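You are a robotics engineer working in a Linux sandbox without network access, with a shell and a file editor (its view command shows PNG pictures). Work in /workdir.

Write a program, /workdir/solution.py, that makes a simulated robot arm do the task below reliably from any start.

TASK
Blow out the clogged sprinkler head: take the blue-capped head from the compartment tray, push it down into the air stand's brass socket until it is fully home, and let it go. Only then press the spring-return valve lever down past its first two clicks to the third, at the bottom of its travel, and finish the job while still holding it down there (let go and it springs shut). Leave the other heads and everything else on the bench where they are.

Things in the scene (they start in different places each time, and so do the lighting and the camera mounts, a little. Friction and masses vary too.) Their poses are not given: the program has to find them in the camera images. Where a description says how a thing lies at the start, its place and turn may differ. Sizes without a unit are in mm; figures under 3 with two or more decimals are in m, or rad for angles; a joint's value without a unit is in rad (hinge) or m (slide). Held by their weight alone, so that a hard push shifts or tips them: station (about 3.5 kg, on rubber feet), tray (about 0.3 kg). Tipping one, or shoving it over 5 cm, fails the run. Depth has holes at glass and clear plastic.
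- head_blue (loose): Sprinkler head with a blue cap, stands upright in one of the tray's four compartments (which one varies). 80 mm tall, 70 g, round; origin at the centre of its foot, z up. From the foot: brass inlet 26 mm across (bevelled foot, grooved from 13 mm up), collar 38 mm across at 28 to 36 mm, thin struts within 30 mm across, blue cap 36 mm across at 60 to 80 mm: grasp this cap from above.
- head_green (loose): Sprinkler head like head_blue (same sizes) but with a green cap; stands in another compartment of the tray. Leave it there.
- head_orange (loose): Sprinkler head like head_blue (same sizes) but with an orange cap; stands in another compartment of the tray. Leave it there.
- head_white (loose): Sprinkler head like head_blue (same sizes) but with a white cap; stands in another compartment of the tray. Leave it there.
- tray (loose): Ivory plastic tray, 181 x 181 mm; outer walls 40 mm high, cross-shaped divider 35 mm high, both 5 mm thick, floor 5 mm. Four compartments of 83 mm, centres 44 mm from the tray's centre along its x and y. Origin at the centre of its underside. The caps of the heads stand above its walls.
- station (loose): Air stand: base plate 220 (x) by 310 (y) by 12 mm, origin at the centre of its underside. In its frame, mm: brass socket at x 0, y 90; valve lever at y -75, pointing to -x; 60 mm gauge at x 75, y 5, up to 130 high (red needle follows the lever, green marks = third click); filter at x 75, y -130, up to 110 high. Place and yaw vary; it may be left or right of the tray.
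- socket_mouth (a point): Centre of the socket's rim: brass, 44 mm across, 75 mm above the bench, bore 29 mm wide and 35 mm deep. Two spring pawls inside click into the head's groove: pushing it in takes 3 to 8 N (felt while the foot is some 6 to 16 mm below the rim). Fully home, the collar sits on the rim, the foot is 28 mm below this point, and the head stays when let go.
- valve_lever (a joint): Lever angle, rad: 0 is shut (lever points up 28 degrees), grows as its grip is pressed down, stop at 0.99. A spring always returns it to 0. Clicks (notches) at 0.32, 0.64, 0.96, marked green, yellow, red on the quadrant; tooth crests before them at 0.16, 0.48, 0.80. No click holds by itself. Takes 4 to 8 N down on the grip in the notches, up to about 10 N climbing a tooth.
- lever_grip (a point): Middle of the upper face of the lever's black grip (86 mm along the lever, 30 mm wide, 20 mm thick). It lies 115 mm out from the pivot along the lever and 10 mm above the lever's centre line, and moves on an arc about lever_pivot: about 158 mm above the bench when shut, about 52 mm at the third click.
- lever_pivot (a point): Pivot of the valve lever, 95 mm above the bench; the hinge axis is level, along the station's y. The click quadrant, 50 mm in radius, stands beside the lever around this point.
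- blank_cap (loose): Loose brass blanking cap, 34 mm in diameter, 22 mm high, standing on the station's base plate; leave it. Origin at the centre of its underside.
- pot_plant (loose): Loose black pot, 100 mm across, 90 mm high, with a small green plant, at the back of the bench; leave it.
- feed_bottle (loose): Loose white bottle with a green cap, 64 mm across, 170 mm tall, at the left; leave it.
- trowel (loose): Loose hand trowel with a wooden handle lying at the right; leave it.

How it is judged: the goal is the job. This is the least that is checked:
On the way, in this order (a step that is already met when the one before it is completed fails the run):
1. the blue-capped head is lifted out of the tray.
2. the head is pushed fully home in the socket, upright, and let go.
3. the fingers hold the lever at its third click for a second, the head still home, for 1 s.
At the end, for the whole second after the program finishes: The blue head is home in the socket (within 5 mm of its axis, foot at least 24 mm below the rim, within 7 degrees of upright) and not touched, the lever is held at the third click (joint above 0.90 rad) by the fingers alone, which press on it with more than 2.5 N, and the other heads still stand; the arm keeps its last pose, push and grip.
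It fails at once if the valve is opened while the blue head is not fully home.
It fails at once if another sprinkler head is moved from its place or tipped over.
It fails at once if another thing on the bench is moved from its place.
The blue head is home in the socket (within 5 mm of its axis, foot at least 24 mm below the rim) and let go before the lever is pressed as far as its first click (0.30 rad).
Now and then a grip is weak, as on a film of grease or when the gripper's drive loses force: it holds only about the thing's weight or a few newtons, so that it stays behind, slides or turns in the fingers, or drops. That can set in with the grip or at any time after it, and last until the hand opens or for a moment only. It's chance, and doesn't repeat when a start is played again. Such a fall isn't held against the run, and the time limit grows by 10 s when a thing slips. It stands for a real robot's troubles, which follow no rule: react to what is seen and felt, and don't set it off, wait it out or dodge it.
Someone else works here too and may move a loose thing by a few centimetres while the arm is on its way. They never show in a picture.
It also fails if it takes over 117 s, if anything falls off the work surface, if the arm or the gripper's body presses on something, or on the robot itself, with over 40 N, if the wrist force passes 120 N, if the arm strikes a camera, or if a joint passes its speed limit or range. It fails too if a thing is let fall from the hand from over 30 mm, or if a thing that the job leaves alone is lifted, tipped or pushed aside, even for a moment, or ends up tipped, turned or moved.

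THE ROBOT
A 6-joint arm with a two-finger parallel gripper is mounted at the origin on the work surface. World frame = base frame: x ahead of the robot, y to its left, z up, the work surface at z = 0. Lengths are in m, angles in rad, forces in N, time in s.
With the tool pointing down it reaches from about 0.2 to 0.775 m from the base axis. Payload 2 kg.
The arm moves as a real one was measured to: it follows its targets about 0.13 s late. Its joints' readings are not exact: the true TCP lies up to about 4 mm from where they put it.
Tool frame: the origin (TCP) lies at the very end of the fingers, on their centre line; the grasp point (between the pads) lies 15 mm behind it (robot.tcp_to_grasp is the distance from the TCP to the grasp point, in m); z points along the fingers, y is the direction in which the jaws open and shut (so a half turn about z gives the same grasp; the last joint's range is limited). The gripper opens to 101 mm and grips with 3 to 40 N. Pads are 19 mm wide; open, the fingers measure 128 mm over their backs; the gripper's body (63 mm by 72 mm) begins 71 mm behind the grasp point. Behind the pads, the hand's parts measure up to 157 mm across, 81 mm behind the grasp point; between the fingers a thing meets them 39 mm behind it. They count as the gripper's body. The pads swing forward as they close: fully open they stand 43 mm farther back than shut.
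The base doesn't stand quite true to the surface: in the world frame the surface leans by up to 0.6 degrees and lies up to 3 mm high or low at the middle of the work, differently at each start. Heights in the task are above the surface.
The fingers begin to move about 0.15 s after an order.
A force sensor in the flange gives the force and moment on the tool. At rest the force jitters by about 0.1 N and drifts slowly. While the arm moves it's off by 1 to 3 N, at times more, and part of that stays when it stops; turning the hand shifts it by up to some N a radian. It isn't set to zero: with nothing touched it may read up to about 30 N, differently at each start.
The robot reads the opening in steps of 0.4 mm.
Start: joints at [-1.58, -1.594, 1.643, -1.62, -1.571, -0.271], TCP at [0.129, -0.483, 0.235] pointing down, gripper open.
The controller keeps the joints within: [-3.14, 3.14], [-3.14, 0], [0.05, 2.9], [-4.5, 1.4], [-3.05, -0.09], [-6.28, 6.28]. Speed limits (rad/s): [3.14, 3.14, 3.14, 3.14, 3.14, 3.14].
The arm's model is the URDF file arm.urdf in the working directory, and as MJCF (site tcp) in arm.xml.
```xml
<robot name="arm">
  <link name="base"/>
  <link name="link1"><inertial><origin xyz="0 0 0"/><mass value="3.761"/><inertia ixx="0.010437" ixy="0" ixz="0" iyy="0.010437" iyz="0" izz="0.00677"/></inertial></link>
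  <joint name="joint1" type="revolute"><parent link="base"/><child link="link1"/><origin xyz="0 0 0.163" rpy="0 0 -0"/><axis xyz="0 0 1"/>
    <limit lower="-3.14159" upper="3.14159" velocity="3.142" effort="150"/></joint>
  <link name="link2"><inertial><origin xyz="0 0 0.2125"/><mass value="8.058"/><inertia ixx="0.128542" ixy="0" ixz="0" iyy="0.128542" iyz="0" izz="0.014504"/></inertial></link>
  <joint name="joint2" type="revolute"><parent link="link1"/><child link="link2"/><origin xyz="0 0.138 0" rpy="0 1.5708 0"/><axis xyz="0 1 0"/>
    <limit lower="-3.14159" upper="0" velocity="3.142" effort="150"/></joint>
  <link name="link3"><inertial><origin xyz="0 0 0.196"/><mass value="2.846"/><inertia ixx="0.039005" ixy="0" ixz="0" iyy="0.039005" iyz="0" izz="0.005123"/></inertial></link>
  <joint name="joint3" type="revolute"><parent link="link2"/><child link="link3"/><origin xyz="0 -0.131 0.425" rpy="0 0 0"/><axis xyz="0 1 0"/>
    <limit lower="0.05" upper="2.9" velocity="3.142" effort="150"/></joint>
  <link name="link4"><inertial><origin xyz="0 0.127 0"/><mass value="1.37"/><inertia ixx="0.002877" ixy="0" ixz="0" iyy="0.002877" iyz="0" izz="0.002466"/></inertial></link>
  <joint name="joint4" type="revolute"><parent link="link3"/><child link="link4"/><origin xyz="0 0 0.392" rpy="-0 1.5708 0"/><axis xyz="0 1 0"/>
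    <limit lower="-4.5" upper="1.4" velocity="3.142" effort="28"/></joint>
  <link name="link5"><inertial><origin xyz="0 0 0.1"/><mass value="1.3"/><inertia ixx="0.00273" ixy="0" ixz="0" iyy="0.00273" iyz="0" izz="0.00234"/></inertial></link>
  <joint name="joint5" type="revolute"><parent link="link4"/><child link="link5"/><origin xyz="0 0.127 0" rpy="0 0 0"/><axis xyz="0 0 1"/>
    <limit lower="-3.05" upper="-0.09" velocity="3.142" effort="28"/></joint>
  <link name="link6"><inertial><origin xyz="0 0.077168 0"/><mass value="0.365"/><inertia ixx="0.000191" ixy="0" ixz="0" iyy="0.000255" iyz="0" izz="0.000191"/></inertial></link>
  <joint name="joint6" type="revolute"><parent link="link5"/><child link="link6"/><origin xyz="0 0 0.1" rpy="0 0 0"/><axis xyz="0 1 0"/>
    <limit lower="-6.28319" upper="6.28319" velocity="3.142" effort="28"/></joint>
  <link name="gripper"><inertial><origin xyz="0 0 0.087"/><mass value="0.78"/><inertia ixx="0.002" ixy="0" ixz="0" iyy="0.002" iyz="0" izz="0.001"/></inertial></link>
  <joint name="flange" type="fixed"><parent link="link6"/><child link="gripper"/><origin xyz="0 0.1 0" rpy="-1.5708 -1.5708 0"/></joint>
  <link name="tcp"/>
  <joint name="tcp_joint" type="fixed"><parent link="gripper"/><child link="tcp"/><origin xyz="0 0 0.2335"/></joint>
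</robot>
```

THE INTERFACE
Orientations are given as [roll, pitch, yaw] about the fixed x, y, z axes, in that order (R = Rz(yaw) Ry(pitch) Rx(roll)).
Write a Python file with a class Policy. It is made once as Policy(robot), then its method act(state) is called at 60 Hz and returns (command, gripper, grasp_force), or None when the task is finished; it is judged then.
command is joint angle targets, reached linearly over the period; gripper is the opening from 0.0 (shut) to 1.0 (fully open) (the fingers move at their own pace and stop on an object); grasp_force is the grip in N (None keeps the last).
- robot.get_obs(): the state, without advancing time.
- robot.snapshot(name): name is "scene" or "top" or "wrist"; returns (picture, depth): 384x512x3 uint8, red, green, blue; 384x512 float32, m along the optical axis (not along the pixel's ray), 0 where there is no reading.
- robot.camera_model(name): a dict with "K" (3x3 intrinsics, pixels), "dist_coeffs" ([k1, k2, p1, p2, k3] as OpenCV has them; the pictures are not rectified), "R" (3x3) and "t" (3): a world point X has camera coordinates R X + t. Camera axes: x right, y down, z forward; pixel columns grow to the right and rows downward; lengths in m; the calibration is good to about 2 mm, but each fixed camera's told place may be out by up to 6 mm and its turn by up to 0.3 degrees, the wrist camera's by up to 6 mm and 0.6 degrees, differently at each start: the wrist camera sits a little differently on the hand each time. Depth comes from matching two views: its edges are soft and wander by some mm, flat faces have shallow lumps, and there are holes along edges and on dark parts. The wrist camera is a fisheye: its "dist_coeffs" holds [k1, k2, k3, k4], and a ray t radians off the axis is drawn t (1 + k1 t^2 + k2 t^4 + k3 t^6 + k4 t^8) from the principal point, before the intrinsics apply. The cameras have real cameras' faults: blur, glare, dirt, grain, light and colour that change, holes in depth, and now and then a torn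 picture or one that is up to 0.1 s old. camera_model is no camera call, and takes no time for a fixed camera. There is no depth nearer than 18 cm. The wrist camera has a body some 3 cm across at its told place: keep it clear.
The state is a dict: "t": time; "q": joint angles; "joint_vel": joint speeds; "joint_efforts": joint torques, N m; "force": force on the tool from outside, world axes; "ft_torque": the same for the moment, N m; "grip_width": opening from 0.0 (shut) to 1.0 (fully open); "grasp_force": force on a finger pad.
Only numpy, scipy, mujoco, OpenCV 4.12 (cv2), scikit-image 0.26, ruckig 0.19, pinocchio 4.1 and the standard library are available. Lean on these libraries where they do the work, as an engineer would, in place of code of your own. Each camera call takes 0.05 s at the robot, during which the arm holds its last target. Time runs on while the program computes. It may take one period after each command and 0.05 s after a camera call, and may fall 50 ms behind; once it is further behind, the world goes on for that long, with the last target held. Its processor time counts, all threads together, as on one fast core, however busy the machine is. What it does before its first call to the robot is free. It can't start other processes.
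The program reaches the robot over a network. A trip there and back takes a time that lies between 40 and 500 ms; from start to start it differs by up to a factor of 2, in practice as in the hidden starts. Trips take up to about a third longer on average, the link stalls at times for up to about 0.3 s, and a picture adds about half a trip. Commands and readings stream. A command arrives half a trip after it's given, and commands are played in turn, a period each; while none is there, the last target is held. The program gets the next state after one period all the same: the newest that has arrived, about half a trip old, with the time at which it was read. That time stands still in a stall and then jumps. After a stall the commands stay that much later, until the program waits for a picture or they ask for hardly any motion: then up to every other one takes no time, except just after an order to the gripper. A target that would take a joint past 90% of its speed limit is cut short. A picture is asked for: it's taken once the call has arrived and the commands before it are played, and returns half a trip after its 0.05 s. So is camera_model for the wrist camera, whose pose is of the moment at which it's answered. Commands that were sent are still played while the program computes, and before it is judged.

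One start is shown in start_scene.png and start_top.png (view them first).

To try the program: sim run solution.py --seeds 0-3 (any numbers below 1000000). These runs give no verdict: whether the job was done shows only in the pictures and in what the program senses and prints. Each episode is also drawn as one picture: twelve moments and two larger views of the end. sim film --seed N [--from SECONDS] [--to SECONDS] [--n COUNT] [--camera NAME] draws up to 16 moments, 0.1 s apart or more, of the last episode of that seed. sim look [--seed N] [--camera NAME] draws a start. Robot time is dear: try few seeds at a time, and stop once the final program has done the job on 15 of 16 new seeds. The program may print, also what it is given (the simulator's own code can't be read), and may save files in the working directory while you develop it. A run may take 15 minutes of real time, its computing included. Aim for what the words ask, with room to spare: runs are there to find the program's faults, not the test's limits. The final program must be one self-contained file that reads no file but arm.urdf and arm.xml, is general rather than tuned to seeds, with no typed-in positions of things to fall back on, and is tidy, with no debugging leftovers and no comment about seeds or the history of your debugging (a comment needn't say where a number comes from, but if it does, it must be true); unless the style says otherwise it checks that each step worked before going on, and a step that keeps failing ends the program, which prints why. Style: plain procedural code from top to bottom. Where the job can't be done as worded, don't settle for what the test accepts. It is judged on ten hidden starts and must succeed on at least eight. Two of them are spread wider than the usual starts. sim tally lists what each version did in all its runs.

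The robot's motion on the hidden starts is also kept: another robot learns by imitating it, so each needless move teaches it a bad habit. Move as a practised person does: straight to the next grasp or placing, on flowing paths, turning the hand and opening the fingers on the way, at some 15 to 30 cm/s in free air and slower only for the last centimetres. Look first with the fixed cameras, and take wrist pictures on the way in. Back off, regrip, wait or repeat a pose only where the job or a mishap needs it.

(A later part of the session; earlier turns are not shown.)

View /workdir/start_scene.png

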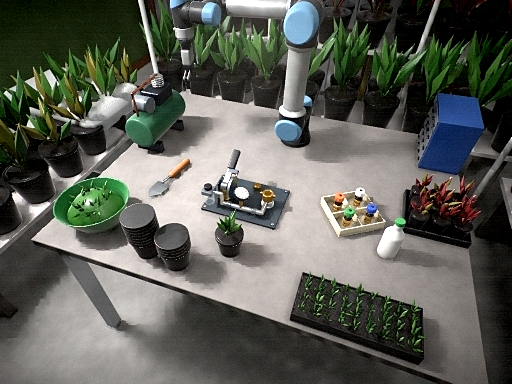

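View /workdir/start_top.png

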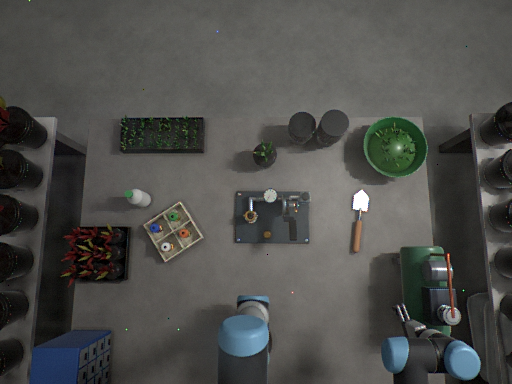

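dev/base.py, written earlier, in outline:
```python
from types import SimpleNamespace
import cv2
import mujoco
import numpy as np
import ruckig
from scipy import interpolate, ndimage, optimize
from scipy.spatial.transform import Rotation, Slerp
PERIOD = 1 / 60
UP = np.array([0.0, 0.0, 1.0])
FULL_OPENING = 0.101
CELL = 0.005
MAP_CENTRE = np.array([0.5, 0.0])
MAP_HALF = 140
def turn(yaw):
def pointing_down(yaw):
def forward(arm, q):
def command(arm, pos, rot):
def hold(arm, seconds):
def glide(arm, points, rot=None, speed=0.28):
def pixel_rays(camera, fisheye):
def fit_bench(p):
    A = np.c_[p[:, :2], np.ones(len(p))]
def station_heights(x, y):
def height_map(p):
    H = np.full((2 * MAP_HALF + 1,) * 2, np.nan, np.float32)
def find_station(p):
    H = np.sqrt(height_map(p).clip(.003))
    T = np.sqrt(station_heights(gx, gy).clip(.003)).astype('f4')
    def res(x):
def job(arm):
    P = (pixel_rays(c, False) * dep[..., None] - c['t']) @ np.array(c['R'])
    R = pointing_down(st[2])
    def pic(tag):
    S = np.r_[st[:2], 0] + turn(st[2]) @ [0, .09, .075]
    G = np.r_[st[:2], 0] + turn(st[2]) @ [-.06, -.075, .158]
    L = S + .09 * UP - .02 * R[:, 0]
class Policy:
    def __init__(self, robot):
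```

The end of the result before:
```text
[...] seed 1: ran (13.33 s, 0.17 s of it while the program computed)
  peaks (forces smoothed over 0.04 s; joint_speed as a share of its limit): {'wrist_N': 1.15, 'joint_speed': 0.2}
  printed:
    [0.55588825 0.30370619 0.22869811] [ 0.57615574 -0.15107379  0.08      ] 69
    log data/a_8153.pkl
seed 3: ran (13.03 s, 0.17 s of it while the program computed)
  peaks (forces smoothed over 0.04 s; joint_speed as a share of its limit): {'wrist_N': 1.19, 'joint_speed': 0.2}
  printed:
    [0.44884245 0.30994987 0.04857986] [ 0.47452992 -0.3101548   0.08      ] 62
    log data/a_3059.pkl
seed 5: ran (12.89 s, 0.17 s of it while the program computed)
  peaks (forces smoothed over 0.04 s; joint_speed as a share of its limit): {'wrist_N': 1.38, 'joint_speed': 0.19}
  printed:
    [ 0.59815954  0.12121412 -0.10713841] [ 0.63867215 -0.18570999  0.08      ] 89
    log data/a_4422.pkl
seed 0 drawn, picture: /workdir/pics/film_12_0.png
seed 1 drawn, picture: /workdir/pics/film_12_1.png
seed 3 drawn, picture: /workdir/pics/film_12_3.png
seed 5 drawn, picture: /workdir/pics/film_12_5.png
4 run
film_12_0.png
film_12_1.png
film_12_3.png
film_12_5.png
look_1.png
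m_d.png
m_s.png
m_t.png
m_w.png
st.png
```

```bash
cd /workdir; cat > dev/v4.py <<'E'
import pickle,glob,numpy as np,cv2,sys
rows=[];dr=[]
for f in sys.argv[1:]:
    d=pickle.load(open(f,'rb'));ps=[p for p in d['pics'] if p['name']=='wrist'][:4]
    ps+=[dict(im=np.zeros((384,512,3),np.uint8),dep=np.zeros((384,512)))]*(4-len(ps))
    rows.append(np.hstack([p['im'][...,::-1] for p in ps]))
    o=[]
    for p in ps:
        c=cv2.applyColorMap(np.clip((p['dep']-.17)/.22*255,0,255).astype(np.uint8),cv2.COLORMAP_TURBO);c[p['dep']==0]=0;o.append(c)
    dr.append(np.hstack(o))
cv2.imwrite('pics/w.png',np.vstack(rows));cv2.imwrite('pics/wd.png',np.vstack(dr))
E
python3 dev/v4.py data/a_*
```

View /workdir/pics/w.png

View /workdir/pics/wd.png

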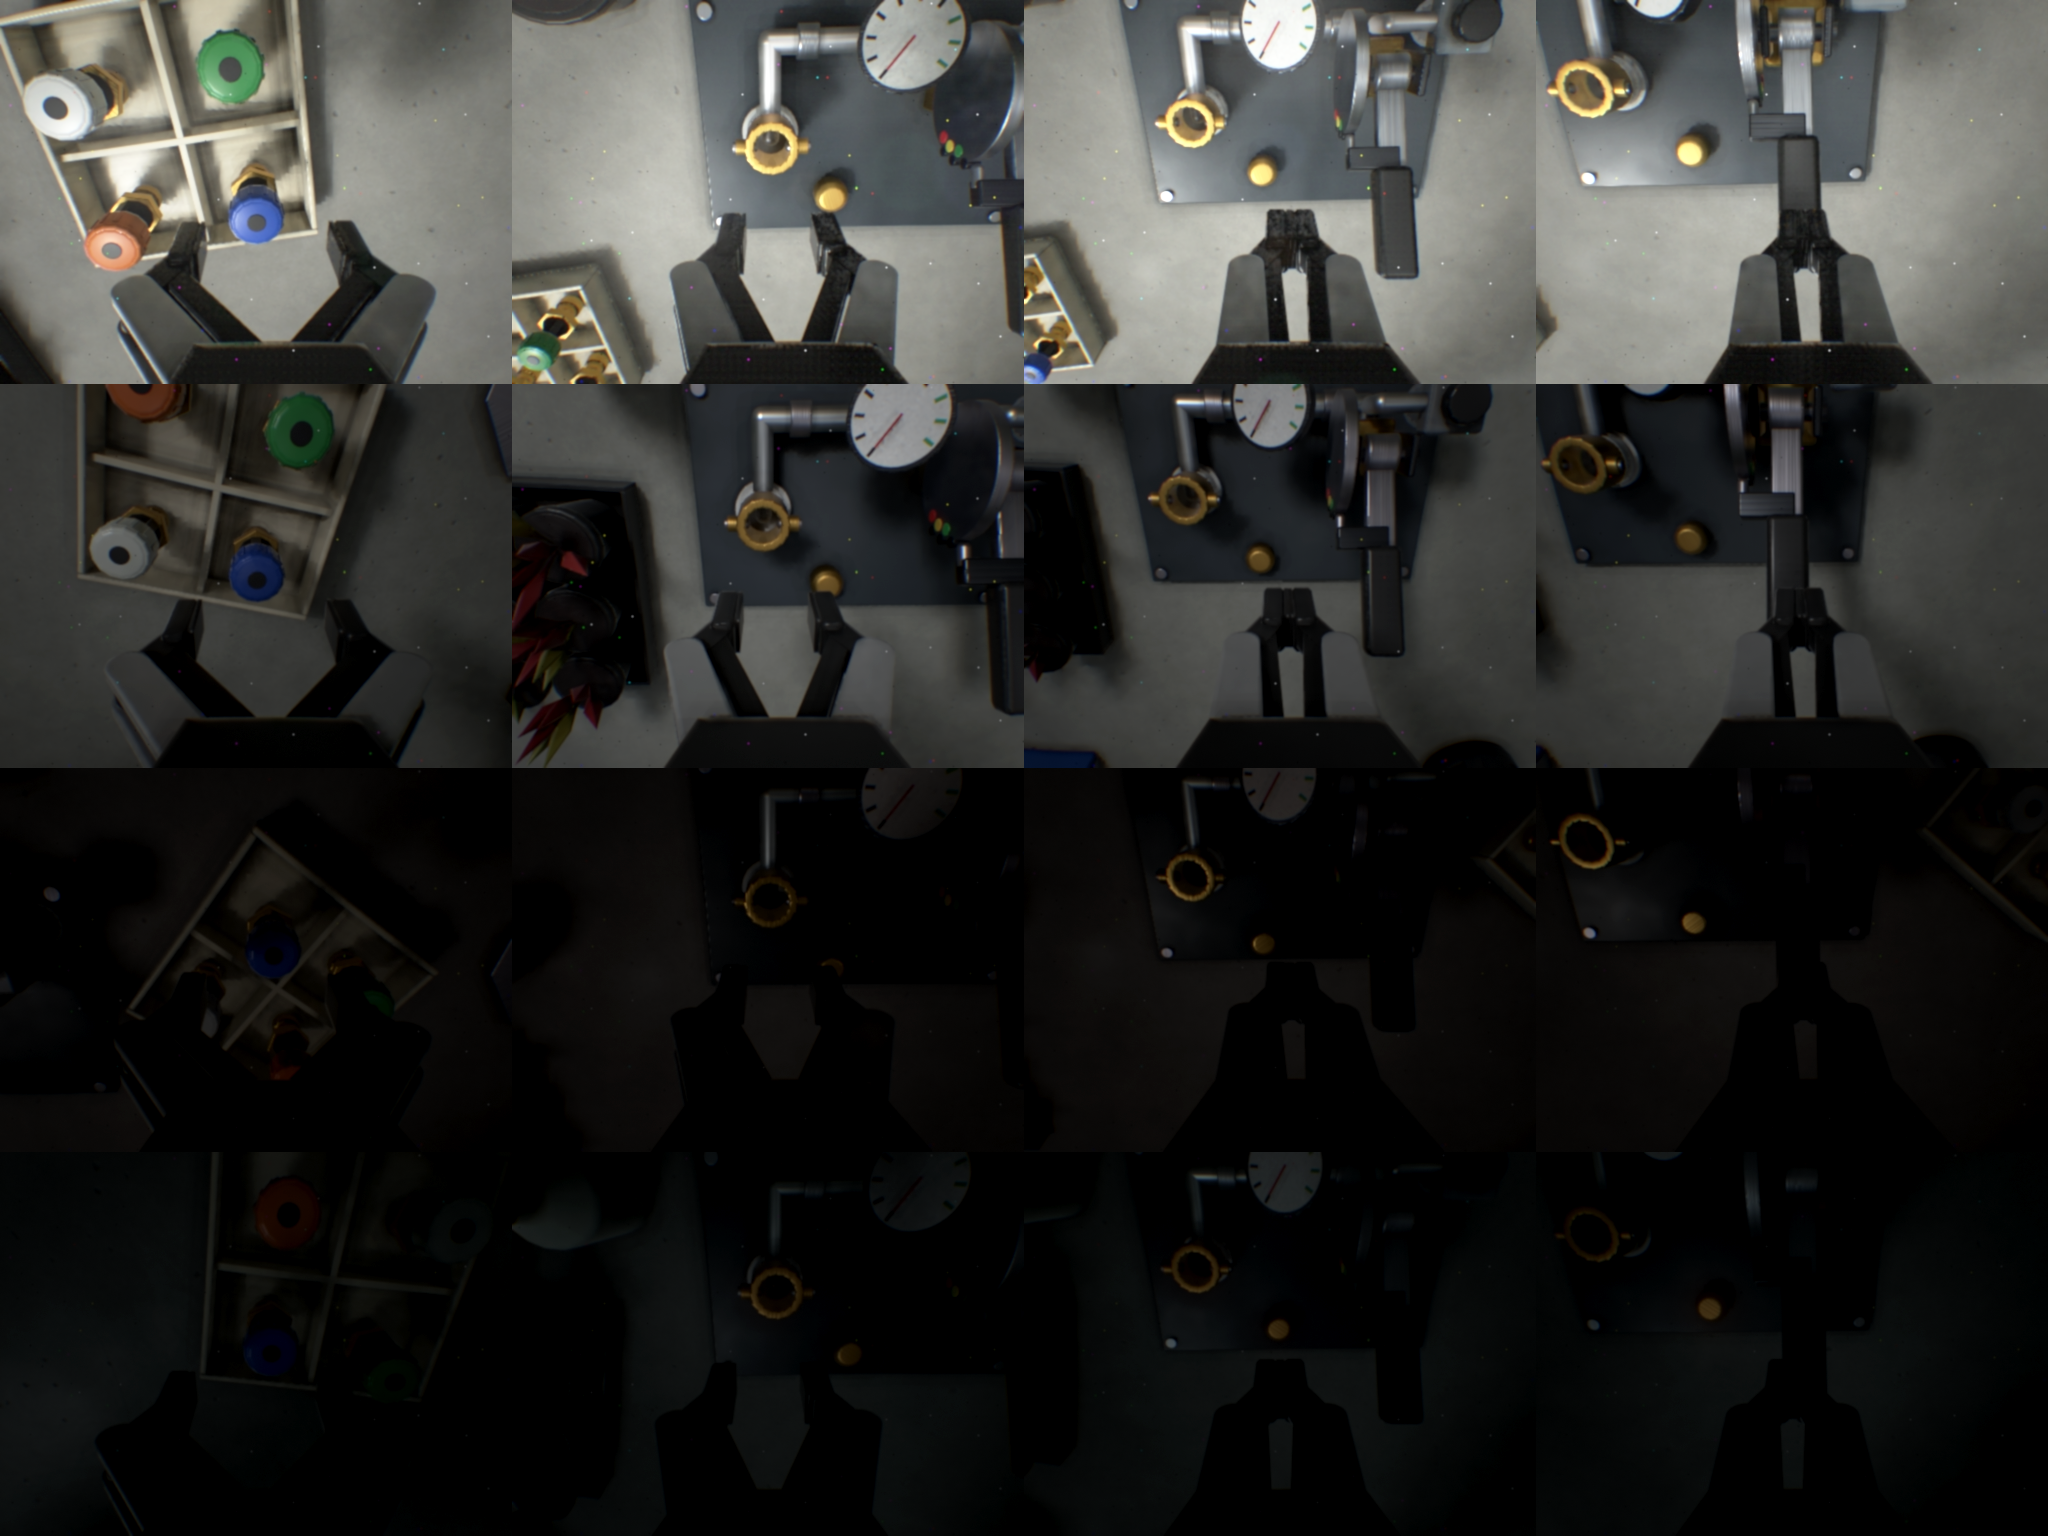

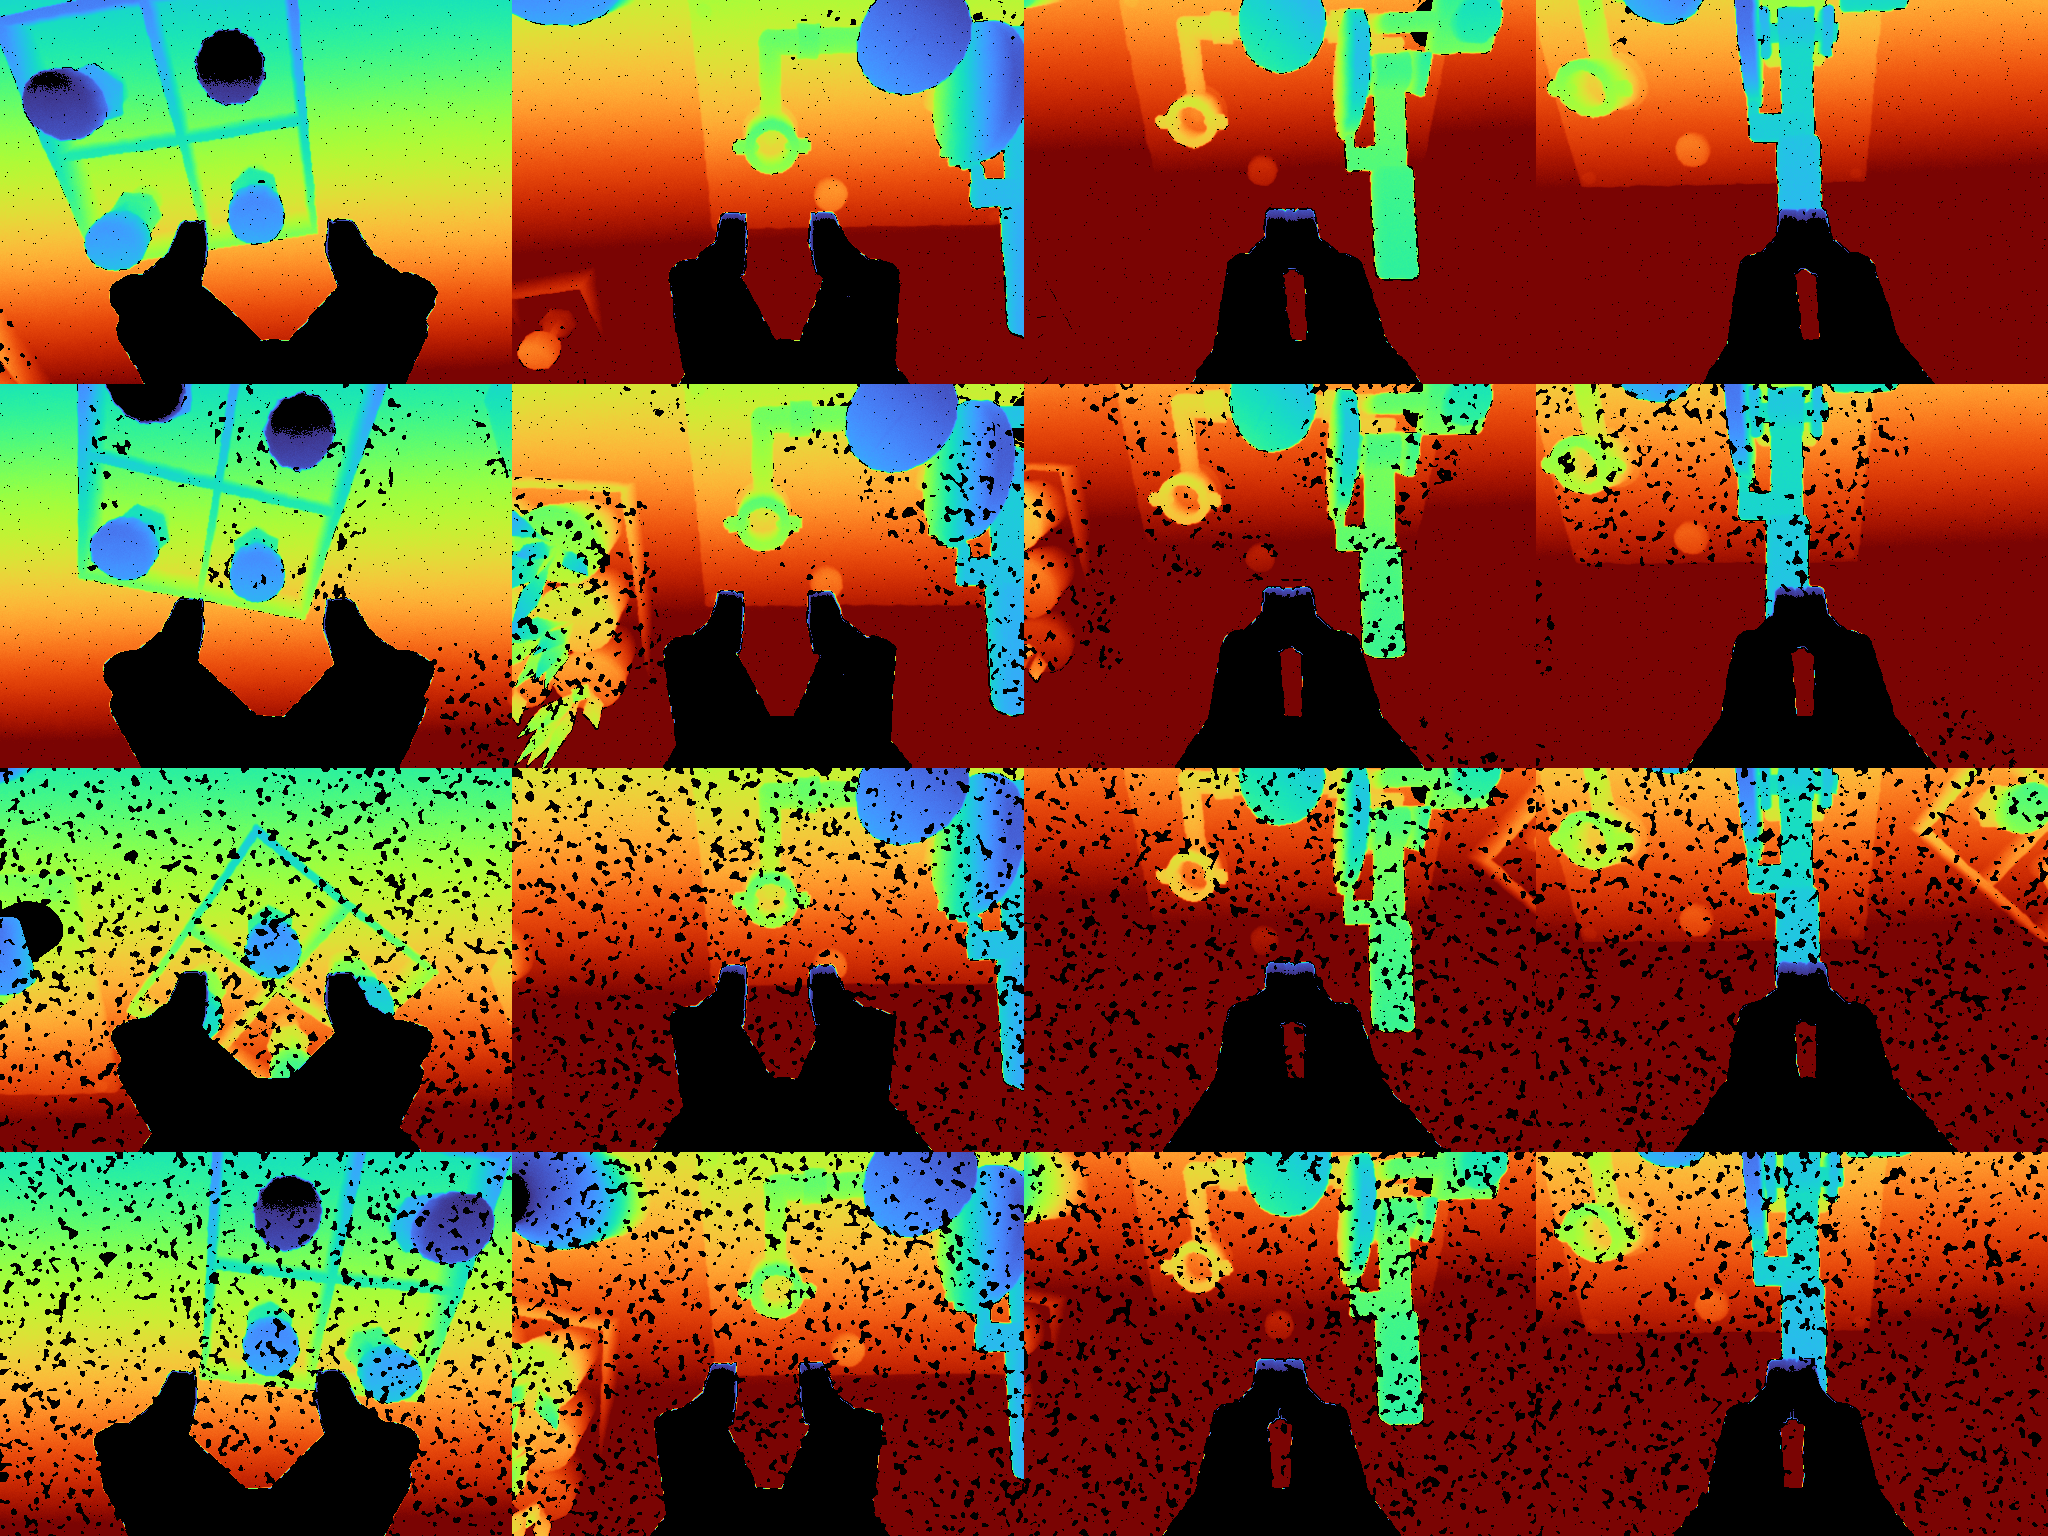

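```bash
cd /workdir; cat > dev/v5.py <<'E'
import pickle,glob,numpy as np,cv2,sys
sys.path.insert(0,'dev');from base import *
np.set_printoptions(precision=4,suppress=True)
model=mujoco.MjModel.from_xml_path('arm.xml');arm=SimpleNamespace(model=model,data=mujoco.MjData(model))
rows=[]
for f in sorted(glob.glob('data/a_*')):
    d=pickle.load(open(f,'rb'));c=d['cams']['wrist'];rays=pixel_rays(c,True)
    p0,R0=forward(arm,d['camq']);Rc=R0.T@np.array(c['R']).T;pc=R0.T@(-np.array(c['R']).T@c['t']-p0)
    row=[]
    for p in d['pics'][1:3]:
        pos,R=forward(arm,p['st']['q']);P=(rays*p['dep'][...,None])@(R@Rc).T+pos+R@pc
        ok=p['dep']>0;pl=fit_bench(P[ok][::7]);h=P[...,2]-P[...,:2]@pl[:2]-pl[2];print(f,p['tag'],pl,p['st']['grip_width']*101, h[ok&(abs(h)<.004)].std())
        sl=np.s_[150:260,170:370] if p['tag']=='cap' else np.s_[85:195,205:315]
        im=p['im'][sl].astype(float);im=(255*(im/np.percentile(im,99)).clip(0,1)**.6).astype(np.uint8)[...,::-1]
        z=P[...,2][sl];top=np.percentile(z[ok[sl]&(z<.095)],97)
        cm=cv2.applyColorMap(np.clip((z-top+.025)/.028*255,0,255).astype(np.uint8),cv2.COLORMAP_TURBO);cm[~ok[sl]]=0
        row+=[im,cm]
    rows.append(np.hstack(row))
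cv2.imwrite('pics/z.png',cv2.resize(np.vstack(rows),None,fx=3,fy=3,interpolation=0))
print(rays[[0,0,191,191,383],[0,255,0,100,511]])
d=pickle.load(open(f,'rb'))
for st,o in d['steps'][:90:4]:print(round(st['t'],3),st['grip_width']*101,st['q'][0],o[0][0],st['force'],st['ft_torque'])
E
python3 dev/v5.py
```

View /workdir/pics/z.png

```text
data/a_1668.pkl cap [ 0.0101  0.0241 -0.0042] 64.91053571428571 0.0018672530203322553
data/a_1668.pkl socket [ 0.0363 -0.0141 -0.0143] 35.93916666666666 0.0023050523706377854
data/a_3059.pkl cap [ 0.0203  0.0118 -0.0082] 64.91053571428571 0.0017484344746622684
data/a_3059.pkl socket [ 0.0458  0.0043 -0.0146] 35.93916666666666 0.0022264728737293716
data/a_4422.pkl cap [ 0.0034  0.0119 -0.0071] 64.91053571428571 0.0011199641752718996
data/a_4422.pkl socket [ 0.0159  0.0007 -0.0106] 35.93916666666666 0.0019994714495788096
data/a_8153.pkl cap [0.0024 0.0033 0.0001] 64.91053571428571 0.001804563318782089
data/a_8153.pkl socket [ 0.0376 -0.0002 -0.0114] 35.93916666666666 0.00214348784364041
[[-0.7341 -0.5488  1.    ]
 [-0.0014 -0.5446  1.    ]
 [-0.721  -0.0014  1.    ]
 [-0.4483 -0.0014  1.    ]
 [ 0.7341  0.5488  1.    ]]
0.0 100.84970238095238 -1.580292 -1.580285618867349 [ 0.6572 -5.3912 -2.2898] [ 0.0149 -0.002   0.0164]
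0.95 100.84970238095238 -1.580316 -1.579493968952345 [ 0.6967 -5.465  -2.3197] [ 0.0124 -0.0075  0.0115]
1.067 100.84970238095238 -1.580292 -1.5756281800410141 [ 0.7085 -5.3297 -2.281 ] [ 0.0081 -0.0048  0.0165]
1.15 100.84970238095238 -1.580268 -1.5667826539499152 [ 0.6496 -5.2316 -2.2506] [ 0.0082 -0.0027  0.018 ]
1.2 100.84970238095238 -1.58034 -1.552539437951524 [ 0.4415 -5.2746 -2.3246] [ 0.0089 -0.0008  0.0139]
1.242 100.84970238095238 -1.580256 -1.5326355849674205 [ 0.7039 -5.3659 -2.173 ] [0.0099 0.0001 0.0156]
1.35 100.84970238095238 -1.580256 -1.5067240200512682 [ 0.6574 -5.5573 -2.2578] [ 0.0119 -0.0051  0.0094]
1.417 100.84970238095238 -1.580028 -1.475243429757275 [ 0.6755 -5.4219 -2.3479] [-0.0067  0.0153  0.0158]
1.467 99.01607142857144 -1.579416 -1.4404210886596818 [ 0.5505 -5.0917 -2.5851] [-0.0093  0.04    0.0147]
1.55 92.78172619047619 -1.5756240000000001 -1.4042739427974065 [ 0.4134 -5.1097 -2.1696] [-0.045   0.0709  0.0187]
1.608 86.91410714285715 -1.569216 -1.3671519783896868 [-0.7349 -3.9522 -3.4285] [-0.0546  0.0862  0.0098]
1.675 78.84613095238095 -1.55736 -1.3291389128481021 [-1.3143 -5.0358 -2.2262] [-0.0619  0.098   0.0133]
1.742 69.31125 -1.541388 -1.2903324268068486 [-0.9791 -5.3381 -3.1438] [-0.0384  0.0629  0.0078]
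1.792 65.2772619047619 -1.527228 -1.2508431296243476 [-1.8945 -4.221  -1.7241] [-0.0697  0.1182  0.0018]
1.867 64.91053571428571 -1.4991480000000001 -1.2107929949335592 [ 0.001  -4.8879  1.4264] [-0.0517  0.0811  0.0127]
1.925 64.91053571428571 -1.47252 -1.1703133365249911 [ 2.1331 -4.9609 -1.5231] [-0.0176  0.0387  0.0132]
1.975 64.91053571428571 -1.44756 -1.1295424880372393 [ 0.861  -4.1594 -1.801 ] [-0.0001  0.0223  0.0057]
2.083 64.91053571428571 -1.389612 -1.0886231596825888 [ 2.8827 -2.6651 -2.3699] [0.0208 0.0076 0.001 ]
2.142 64.91053571428571 -1.3570200000000001 -1.047699852697956 [ 1.6199 -1.5074 -2.9597] [ 0.0142  0.0097 -0.0011]
2.192 64.91053571428571 -1.328484 -1.0069161320198625 [ 3.6246 -1.6565 -3.4384] [0.0247 0.0075 0.0103]
2.258 64.91053571428571 -1.28976 -0.9664122760492713 [ 3.8371 -2.4381 -2.4031] [0.0257 0.0028 0.0107]
2.325 64.91053571428571 -1.250388 -0.9263234449245205 [ 2.5683 -3.5631 -1.49  ] [0.0268 0.0012 0.0035]
2.417 64.91053571428571 -1.195284 -0.8867780617762409 [ 2.1064 -5.1727 -0.8187] [0.0102 0.0023 0.0032]
```

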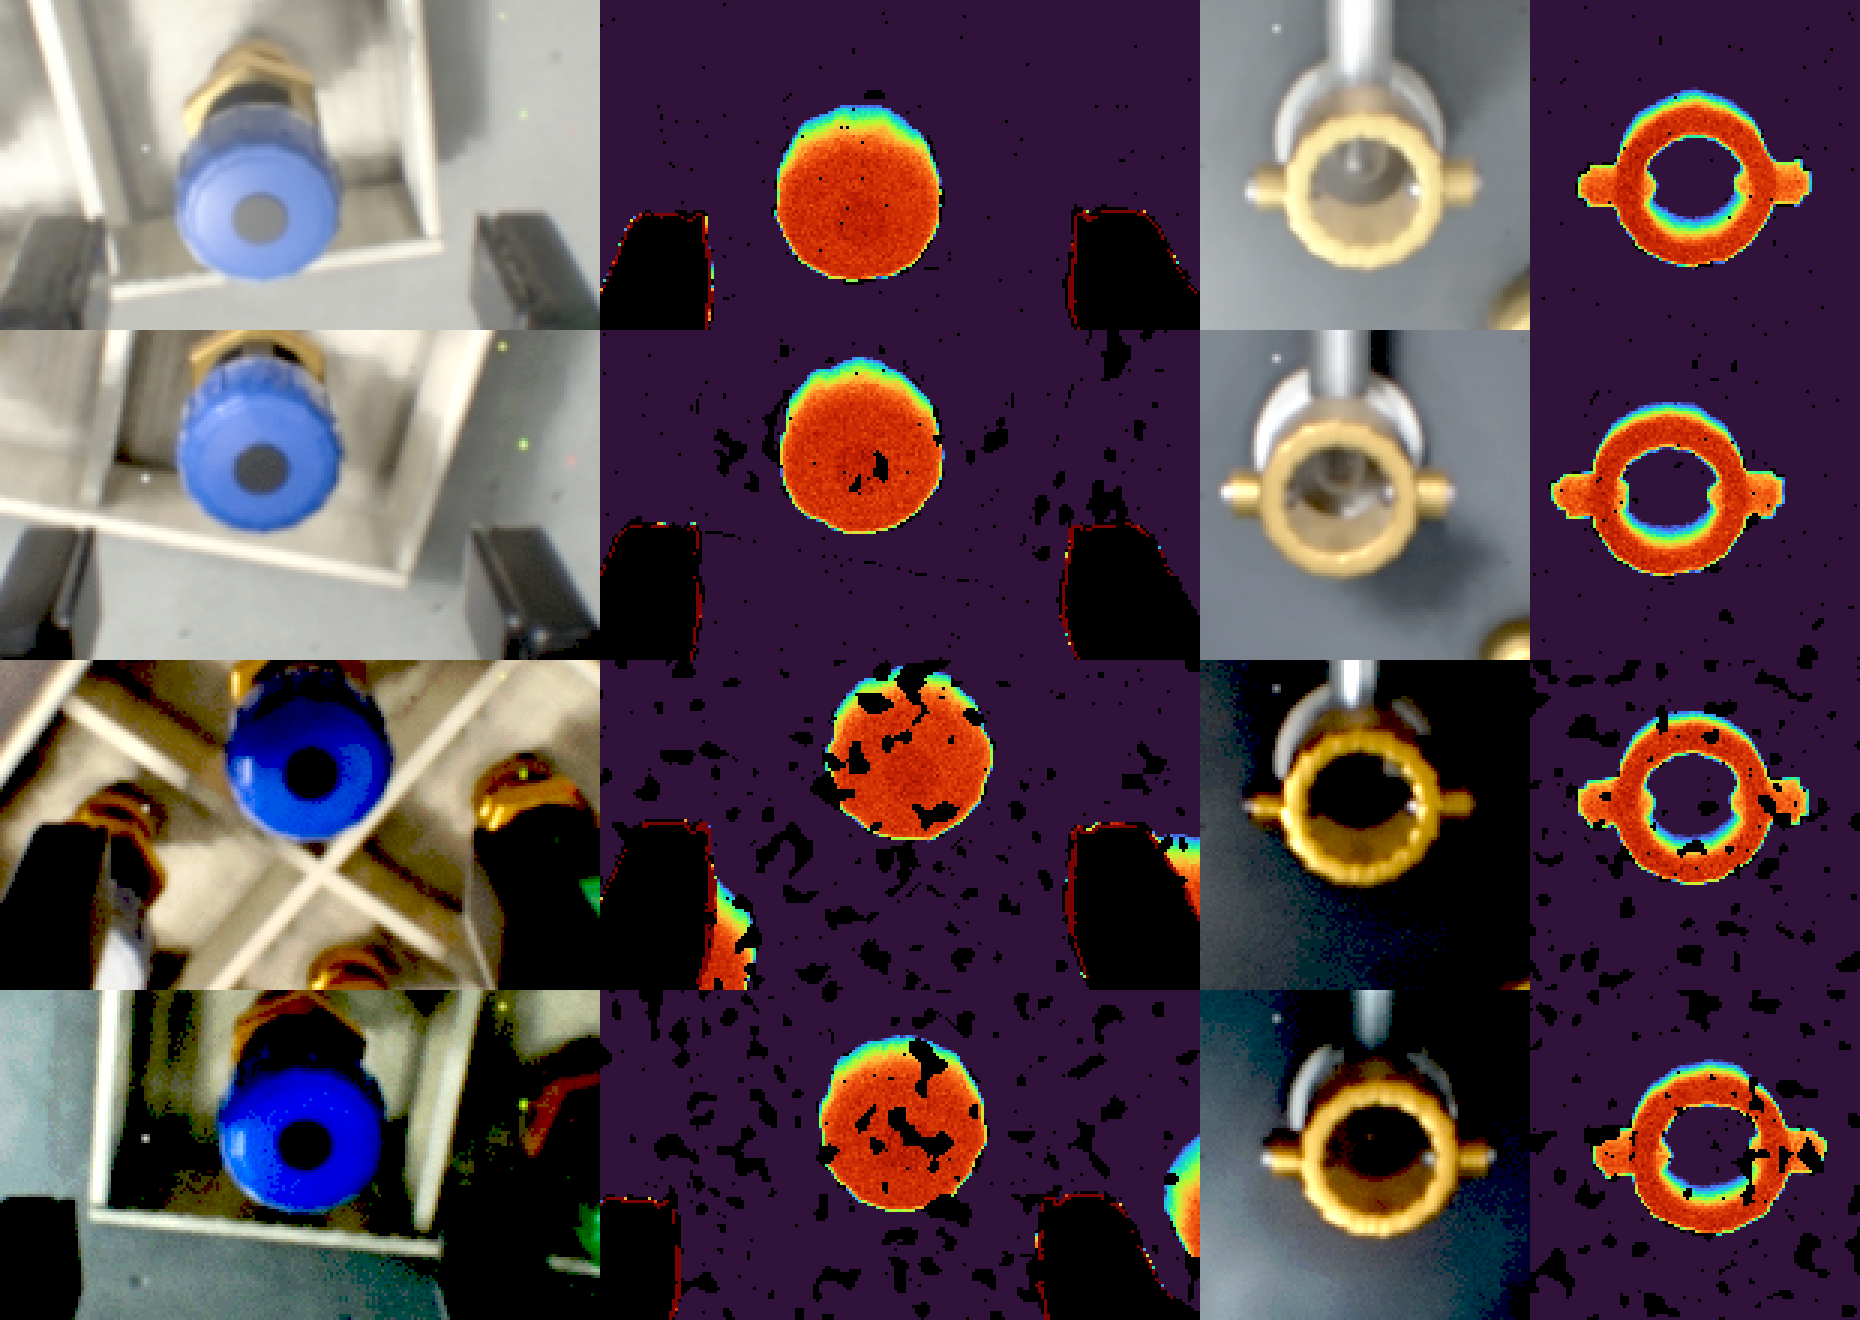

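```bash
cd /workdir; cat > dev/vis.py <<'E'

def pad_setback(opening):
    return np.sqrt(0.055**2 - 0.0032**2) - np.sqrt(0.055**2 - (0.0032 + opening / 2) ** 2)

def set_up_wrist_camera(arm, camera, q):
    pos, rot = forward(arm, q)
    to_world = np.array(camera["R"]).T
    arm.wrist = SimpleNamespace(K=np.array(camera["K"], float), lens=np.array(camera["dist_coeffs"], float),
        rays=pixel_rays(camera, True), rot=rot.T @ to_world, pos=rot.T @ (-to_world @ camera["t"] - pos))

def wrist_view(arm, picture, depth, q):
    pos, rot = forward(arm, q)
    eye, rays = pos + rot @ arm.wrist.pos, arm.wrist.rays @ (rot @ arm.wrist.rot).T
    return SimpleNamespace(colour=cv2.medianBlur(picture, 3).astype(np.float32), depth=depth, valid=depth > 0, eye=eye, rays=rays,
        rot=rot @ arm.wrist.rot, points=eye + rays * depth[..., None], tool_pos=pos, tool_rot=rot)

def project(arm, seen):
    flat = (seen[..., :2] / seen[..., 2:]).reshape(-1, 1, 2)
    return cv2.fisheye.distortPoints(flat, arm.wrist.K, arm.wrist.lens).reshape(seen.shape[:-1] + (2,))

def ray_at(rays, u, v):
    return np.array([ndimage.map_coordinates(rays[..., k], [[v], [u]], order=1)[0] for k in range(3)])

def mount_error(arm, depth, opening):
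    cam = arm.wrist
    near = (depth < 0.195).astype(np.float32)
    rows, sides = [0.2 * np.eye(3)*.5], [np.zeros(3)]
    for side in (-1, 1):
        corner = np.array([0.0095 + .0008, side * (opening / 2 - .0008), -pad_setback(opening)])
        u, v = project(arm, (corner - cam.pos) @ cam.rot).round().astype(int)
        pattern = np.zeros((22, 22), np.float32)
        pattern[6:, 6:] = 1
        pattern = pattern[:, ::side].copy()
        score = cv2.matchTemplate(near[v - 40:v + 40, u - 40:u + 40], pattern, cv2.TM_CCOEFF_NORMED)
        _, best, _, (du, dv) = cv2.minMaxLoc(score)
        ray = cam.rot @ ray_at(cam.rays, u - 40 + du + 10.5 - 5 * side, v - 40 + dv + 5.5)
        across = np.eye(3) - np.outer(ray, ray) / (ray @ ray)
        rows.append(across); sides.append(across @ (corner - cam.pos))
        print('   corner', best, u, v, u - 40 + du + 10.5 - 5 * side, v - 40 + dv + 5.5)
    return np.linalg.lstsq(np.vstack(rows), np.concatenate(sides), rcond=None)[0]

def on_level(view, rays, z):
    return view.eye + rays * (z - view.eye[2]) / rays[..., 2:]

def blueness(colour):
    red, green, blue = np.moveaxis(colour, -1, 0)
    return (blue - np.maximum(red, green)) / (blue + 10)

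def find_cap(view, expected):
    blue = (blueness(view.colour) > 0.2)
    blue &= np.linalg.norm(on_level(view, view.rays, expected[2]) - expected, axis=2) < 0.09
    labels, n = ndimage.label(ndimage.binary_opening(blue))
    blob = labels == 1 + np.bincount(labels.ravel())[1:].argmax()
    blob = ndimage.binary_fill_holes(blob)
    z = view.points[blob & view.valid, 2]
    top = np.median(z[z > np.percentile(z, 90) - 0.004])
    flat = on_level(view, view.rays, top)
    centre = flat[blob & view.valid & (view.points[..., 2] > top - 0.004)].mean(axis=0)
    dot = find_dot(view, centre)
    print('   cap', blob.sum(), centre, (dot - centre) * 1000)
    return dot

def find_dot(view, guess):
    flat = on_level(view, view.rays, guess[2])
    near = np.linalg.norm(flat - guess, axis=2) < 0.022
    flat, shade = flat[near], view.colour[near, 2]
    centre = guess
    for _ in range(6):
        away = np.linalg.norm(flat - centre, axis=1)
        inside = away < 0.009
        dark, light = np.percentile(shade[inside], [10, 70])
        weight = np.clip((0.65 * light + 0.35 * dark - shade[inside]) / (0.3 * (light - dark) + 1e-6), 0, 1) + 1e-9
        centre = np.average(flat[inside], axis=0, weights=weight)
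    return centre

def find_socket(arm, view, expected):
    points = view.points[view.valid]
    points = points[(np.linalg.norm(points[:, :2] - expected[:2], axis=1) < 0.08)]
    high = abs(points[:, 2] - expected[2]) < 0.013
    low = points[:, 2] < expected[2] - 0.013
    grid = [np.arange(-0.0805, 0.081, 0.001) + c for c in expected[:2]]
    flat = on_level(view, points - view.eye, expected[2])
    votes = np.sign(np.histogram2d(*flat[:, :2].T, grid, weights=high * 1. - low)[0]).astype(np.float32)
    r = np.hypot(*np.mgrid[-30:31, -30:31])
    pattern = ((r > 14) & (r < 22)) * 1. - (r < 11) - ((r > 26) & (r < 30))
    score = cv2.filter2D(votes, -1, pattern / abs(pattern).sum(), borderType=cv2.BORDER_CONSTANT)
    _, best, _, (j, i) = cv2.minMaxLoc(score)
    rough = expected + 0.001 * np.array([i - 80, j - 80, 0])
    ring = high & (abs(np.linalg.norm(flat - rough, axis=1) - 0.018) < 0.002)
    rough = centre = on_level(view, rough - view.eye, np.median(points[ring, 2]))
    angles = np.linspace(0, 2 * np.pi, 60, endpoint=False)
    spokes = np.c_[np.cos(angles), np.sin(angles), 0 * angles]
    radii = np.arange(0.011, 0.0255, 0.0001)
    shade = view.colour[..., 0] + view.colour[..., 1] - view.colour[..., 2]
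    for _ in range(2):
        pixels = project(arm, (centre + spokes[:, None] * radii[:, None] - view.eye) @ view.rot)
        slope = ndimage.gaussian_filter1d(ndimage.map_coordinates(shade, [pixels[..., 1], pixels[..., 0]], order=1), 5, order=1)
        inner = radii[np.argmax(slope * (radii < 0.018), axis=1)]
        outer = radii[np.argmin(slope * (radii > 0.018), axis=1)]
        fit = optimize.least_squares(lambda x: np.r_[spokes[:, :2] @ x[:2] + x[2] - inner, spokes[:, :2] @ x[:2] + x[3] - outer],
                                     [0, 0, 0.0145, 0.022], loss="cauchy", f_scale=0.0003, x_scale=.001, gtol=None)
        centre = centre + [*fit.x[:2], 0]
    print('   socket', round(best,2), centre, (centre - rough) * 1000, fit.x[2:] * 1000, (abs(fit.fun) < .0006).mean())
    return centre
E
cat > dev/v6.py <<'E'
import pickle,glob,sys
exec(open('dev/base.py').read()+open('dev/vis.py').read())
np.set_printoptions(precision=4,suppress=True)
model=mujoco.MjModel.from_xml_path('arm.xml');arm=SimpleNamespace(model=model,data=mujoco.MjData(model))
for f in sorted(glob.glob('data/a_*')):
    d=pickle.load(open(f,'rb'));set_up_wrist_camera(arm,d['cams']['wrist'],d['camq']);P=d['pics']
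    e=mount_error(arm,P[1]['dep'],.0649);print(f,e*1000);arm.wrist.pos+=e
    V=[wrist_view(arm,p['im'],p['dep'],p['st']['q']) for p in P[1:]]
    print('settle',[np.linalg.norm(forward(arm,d['steps'][p['k']-1][1][0])[0]-v.tool_pos).round(5) for p,v in zip(P[1:],V)])
    find_cap(V[0],V[0].tool_pos-.025*UP)
    S=V[1].tool_pos-.09*UP+.02*V[1].tool_rot[:,0]
    for v in V[1:]:find_socket(arm,v,S)
    v=V[2];t=(v.points[v.valid&(v.depth<.2)]-v.tool_pos)@v.tool_rot;t=t[(abs(t[:,1])<.009)&(t[:,2]>-.012)&(t[:,0]>0)];print('   tips x',np.percentile(t[:,0],[10,50,90]),'z',np.percentile(t[:,2],[50,90,98]))
E
python3 dev/v6.py
```

```text
   corner 0.9051792621612549 202 212 204.5 219.5
   corner 0.9223857522010803 322 212 326.5 218.5
data/a_1668.pkl [ 1.7439 -1.7276  4.1038]
settle [np.float64(3e-05), np.float64(2e-05), np.float64(2e-05), np.float64(2e-05)]
   cap 2293 [0.4398 0.2534 0.0856] [-2.7646  0.1795  0.    ]
   socket 0.88 [ 0.6731 -0.0301  0.074 ] [-2.105   0.1485  0.    ] [14.8582 21.1078] 0.9
   socket 0.87 [ 0.6727 -0.0293  0.0753] [-0.8279  2.035   0.    ] [14.756  21.2383] 0.925
   socket 0.87 [ 0.672  -0.0292  0.0759] [-0.4548  4.5927  0.    ] [15.1909 21.0798] 0.9416666666666667
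   tips x [0.0077 0.0088 0.0095] z [-0.0051 -0.0002  0.0035]
   corner 0.9253661036491394 202 212 203.5 214.5
   corner 0.7045478820800781 322 212 325.5 215.5
data/a_3059.pkl [-0.161  -1.2388  3.3031]
settle [np.float64(3e-05), np.float64(3e-05), np.float64(3e-05), np.float64(1e-05)]
   cap 2482 [ 0.4797 -0.3057  0.0781] [-2.8434 -0.4977 -0.    ]
   socket 0.86 [0.4429 0.4082 0.0702] [-1.1893  0.4228  0.    ] [14.8256 20.9532] 0.8666666666666667
   socket 0.8 [0.4427 0.4087 0.0711] [-0.911   1.8226  0.    ] [14.8187 21.1835] 0.875
   socket 0.75 [0.4426 0.4087 0.0718] [-0.4296  3.0949  0.    ] [14.9524 21.1432] 0.9416666666666667
   tips x [0.0087 0.0102 0.011 ] z [-0.0046  0.0018  0.0052]
   corner 0.9172832369804382 202 212 205.5 202.5
   corner 0.8857809901237488 322 212 325.5 204.5
data/a_4422.pkl [-4.489  -1.8276 -1.3828]
settle [np.float64(3e-05), np.float64(4e-05), np.float64(2e-05), np.float64(2e-05)]
   cap 2059 [ 0.6417 -0.1924  0.0786] [-0.8907  0.2207 -0.    ]
   socket 0.8 [0.6077 0.2141 0.0722] [-1.3338  1.3023  0.    ] [15.3778 20.6905] 0.85
   socket 0.76 [0.6079 0.2146 0.0725] [-1.4981  2.1758  0.    ] [15.4509 20.4621] 0.85
   socket 0.77 [0.6076 0.2142 0.0726] [-0.0398  4.12    0.    ] [15.4742 20.401 ] 0.9416666666666667
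   tips x [0.0083 0.0092 0.0099] z [-0.006  -0.0007  0.0059]
   corner 0.8441392779350281 202 212 195.5 218.5
   corner 0.7676641941070557 322 212 315.5 217.5
data/a_8153.pkl [2.4217 3.4129 1.7605]
settle [np.float64(1e-05), np.float64(5e-05), np.float64(2e-05), np.float64(1e-05)]
   cap 2153 [ 0.5825 -0.1588  0.0825] [-1.4065 -1.2983 -0.    ]
   socket 0.83 [0.5386 0.3851 0.0728] [-2.2772 -0.0457  0.    ] [15.2288 20.6607] 0.9666666666666667
   socket 0.81 [0.538  0.3852 0.0735] [-2.0978  1.5252  0.    ] [15.1984 20.685 ] 0.9666666666666667
   socket 0.83 [0.5371 0.3849 0.0739] [-2.0691  2.9773  0.    ] [15.6219 20.3448] 0.9583333333333334
   tips x [0.009  0.0102 0.0108] z [-0.0064 -0.0011  0.0038]
```

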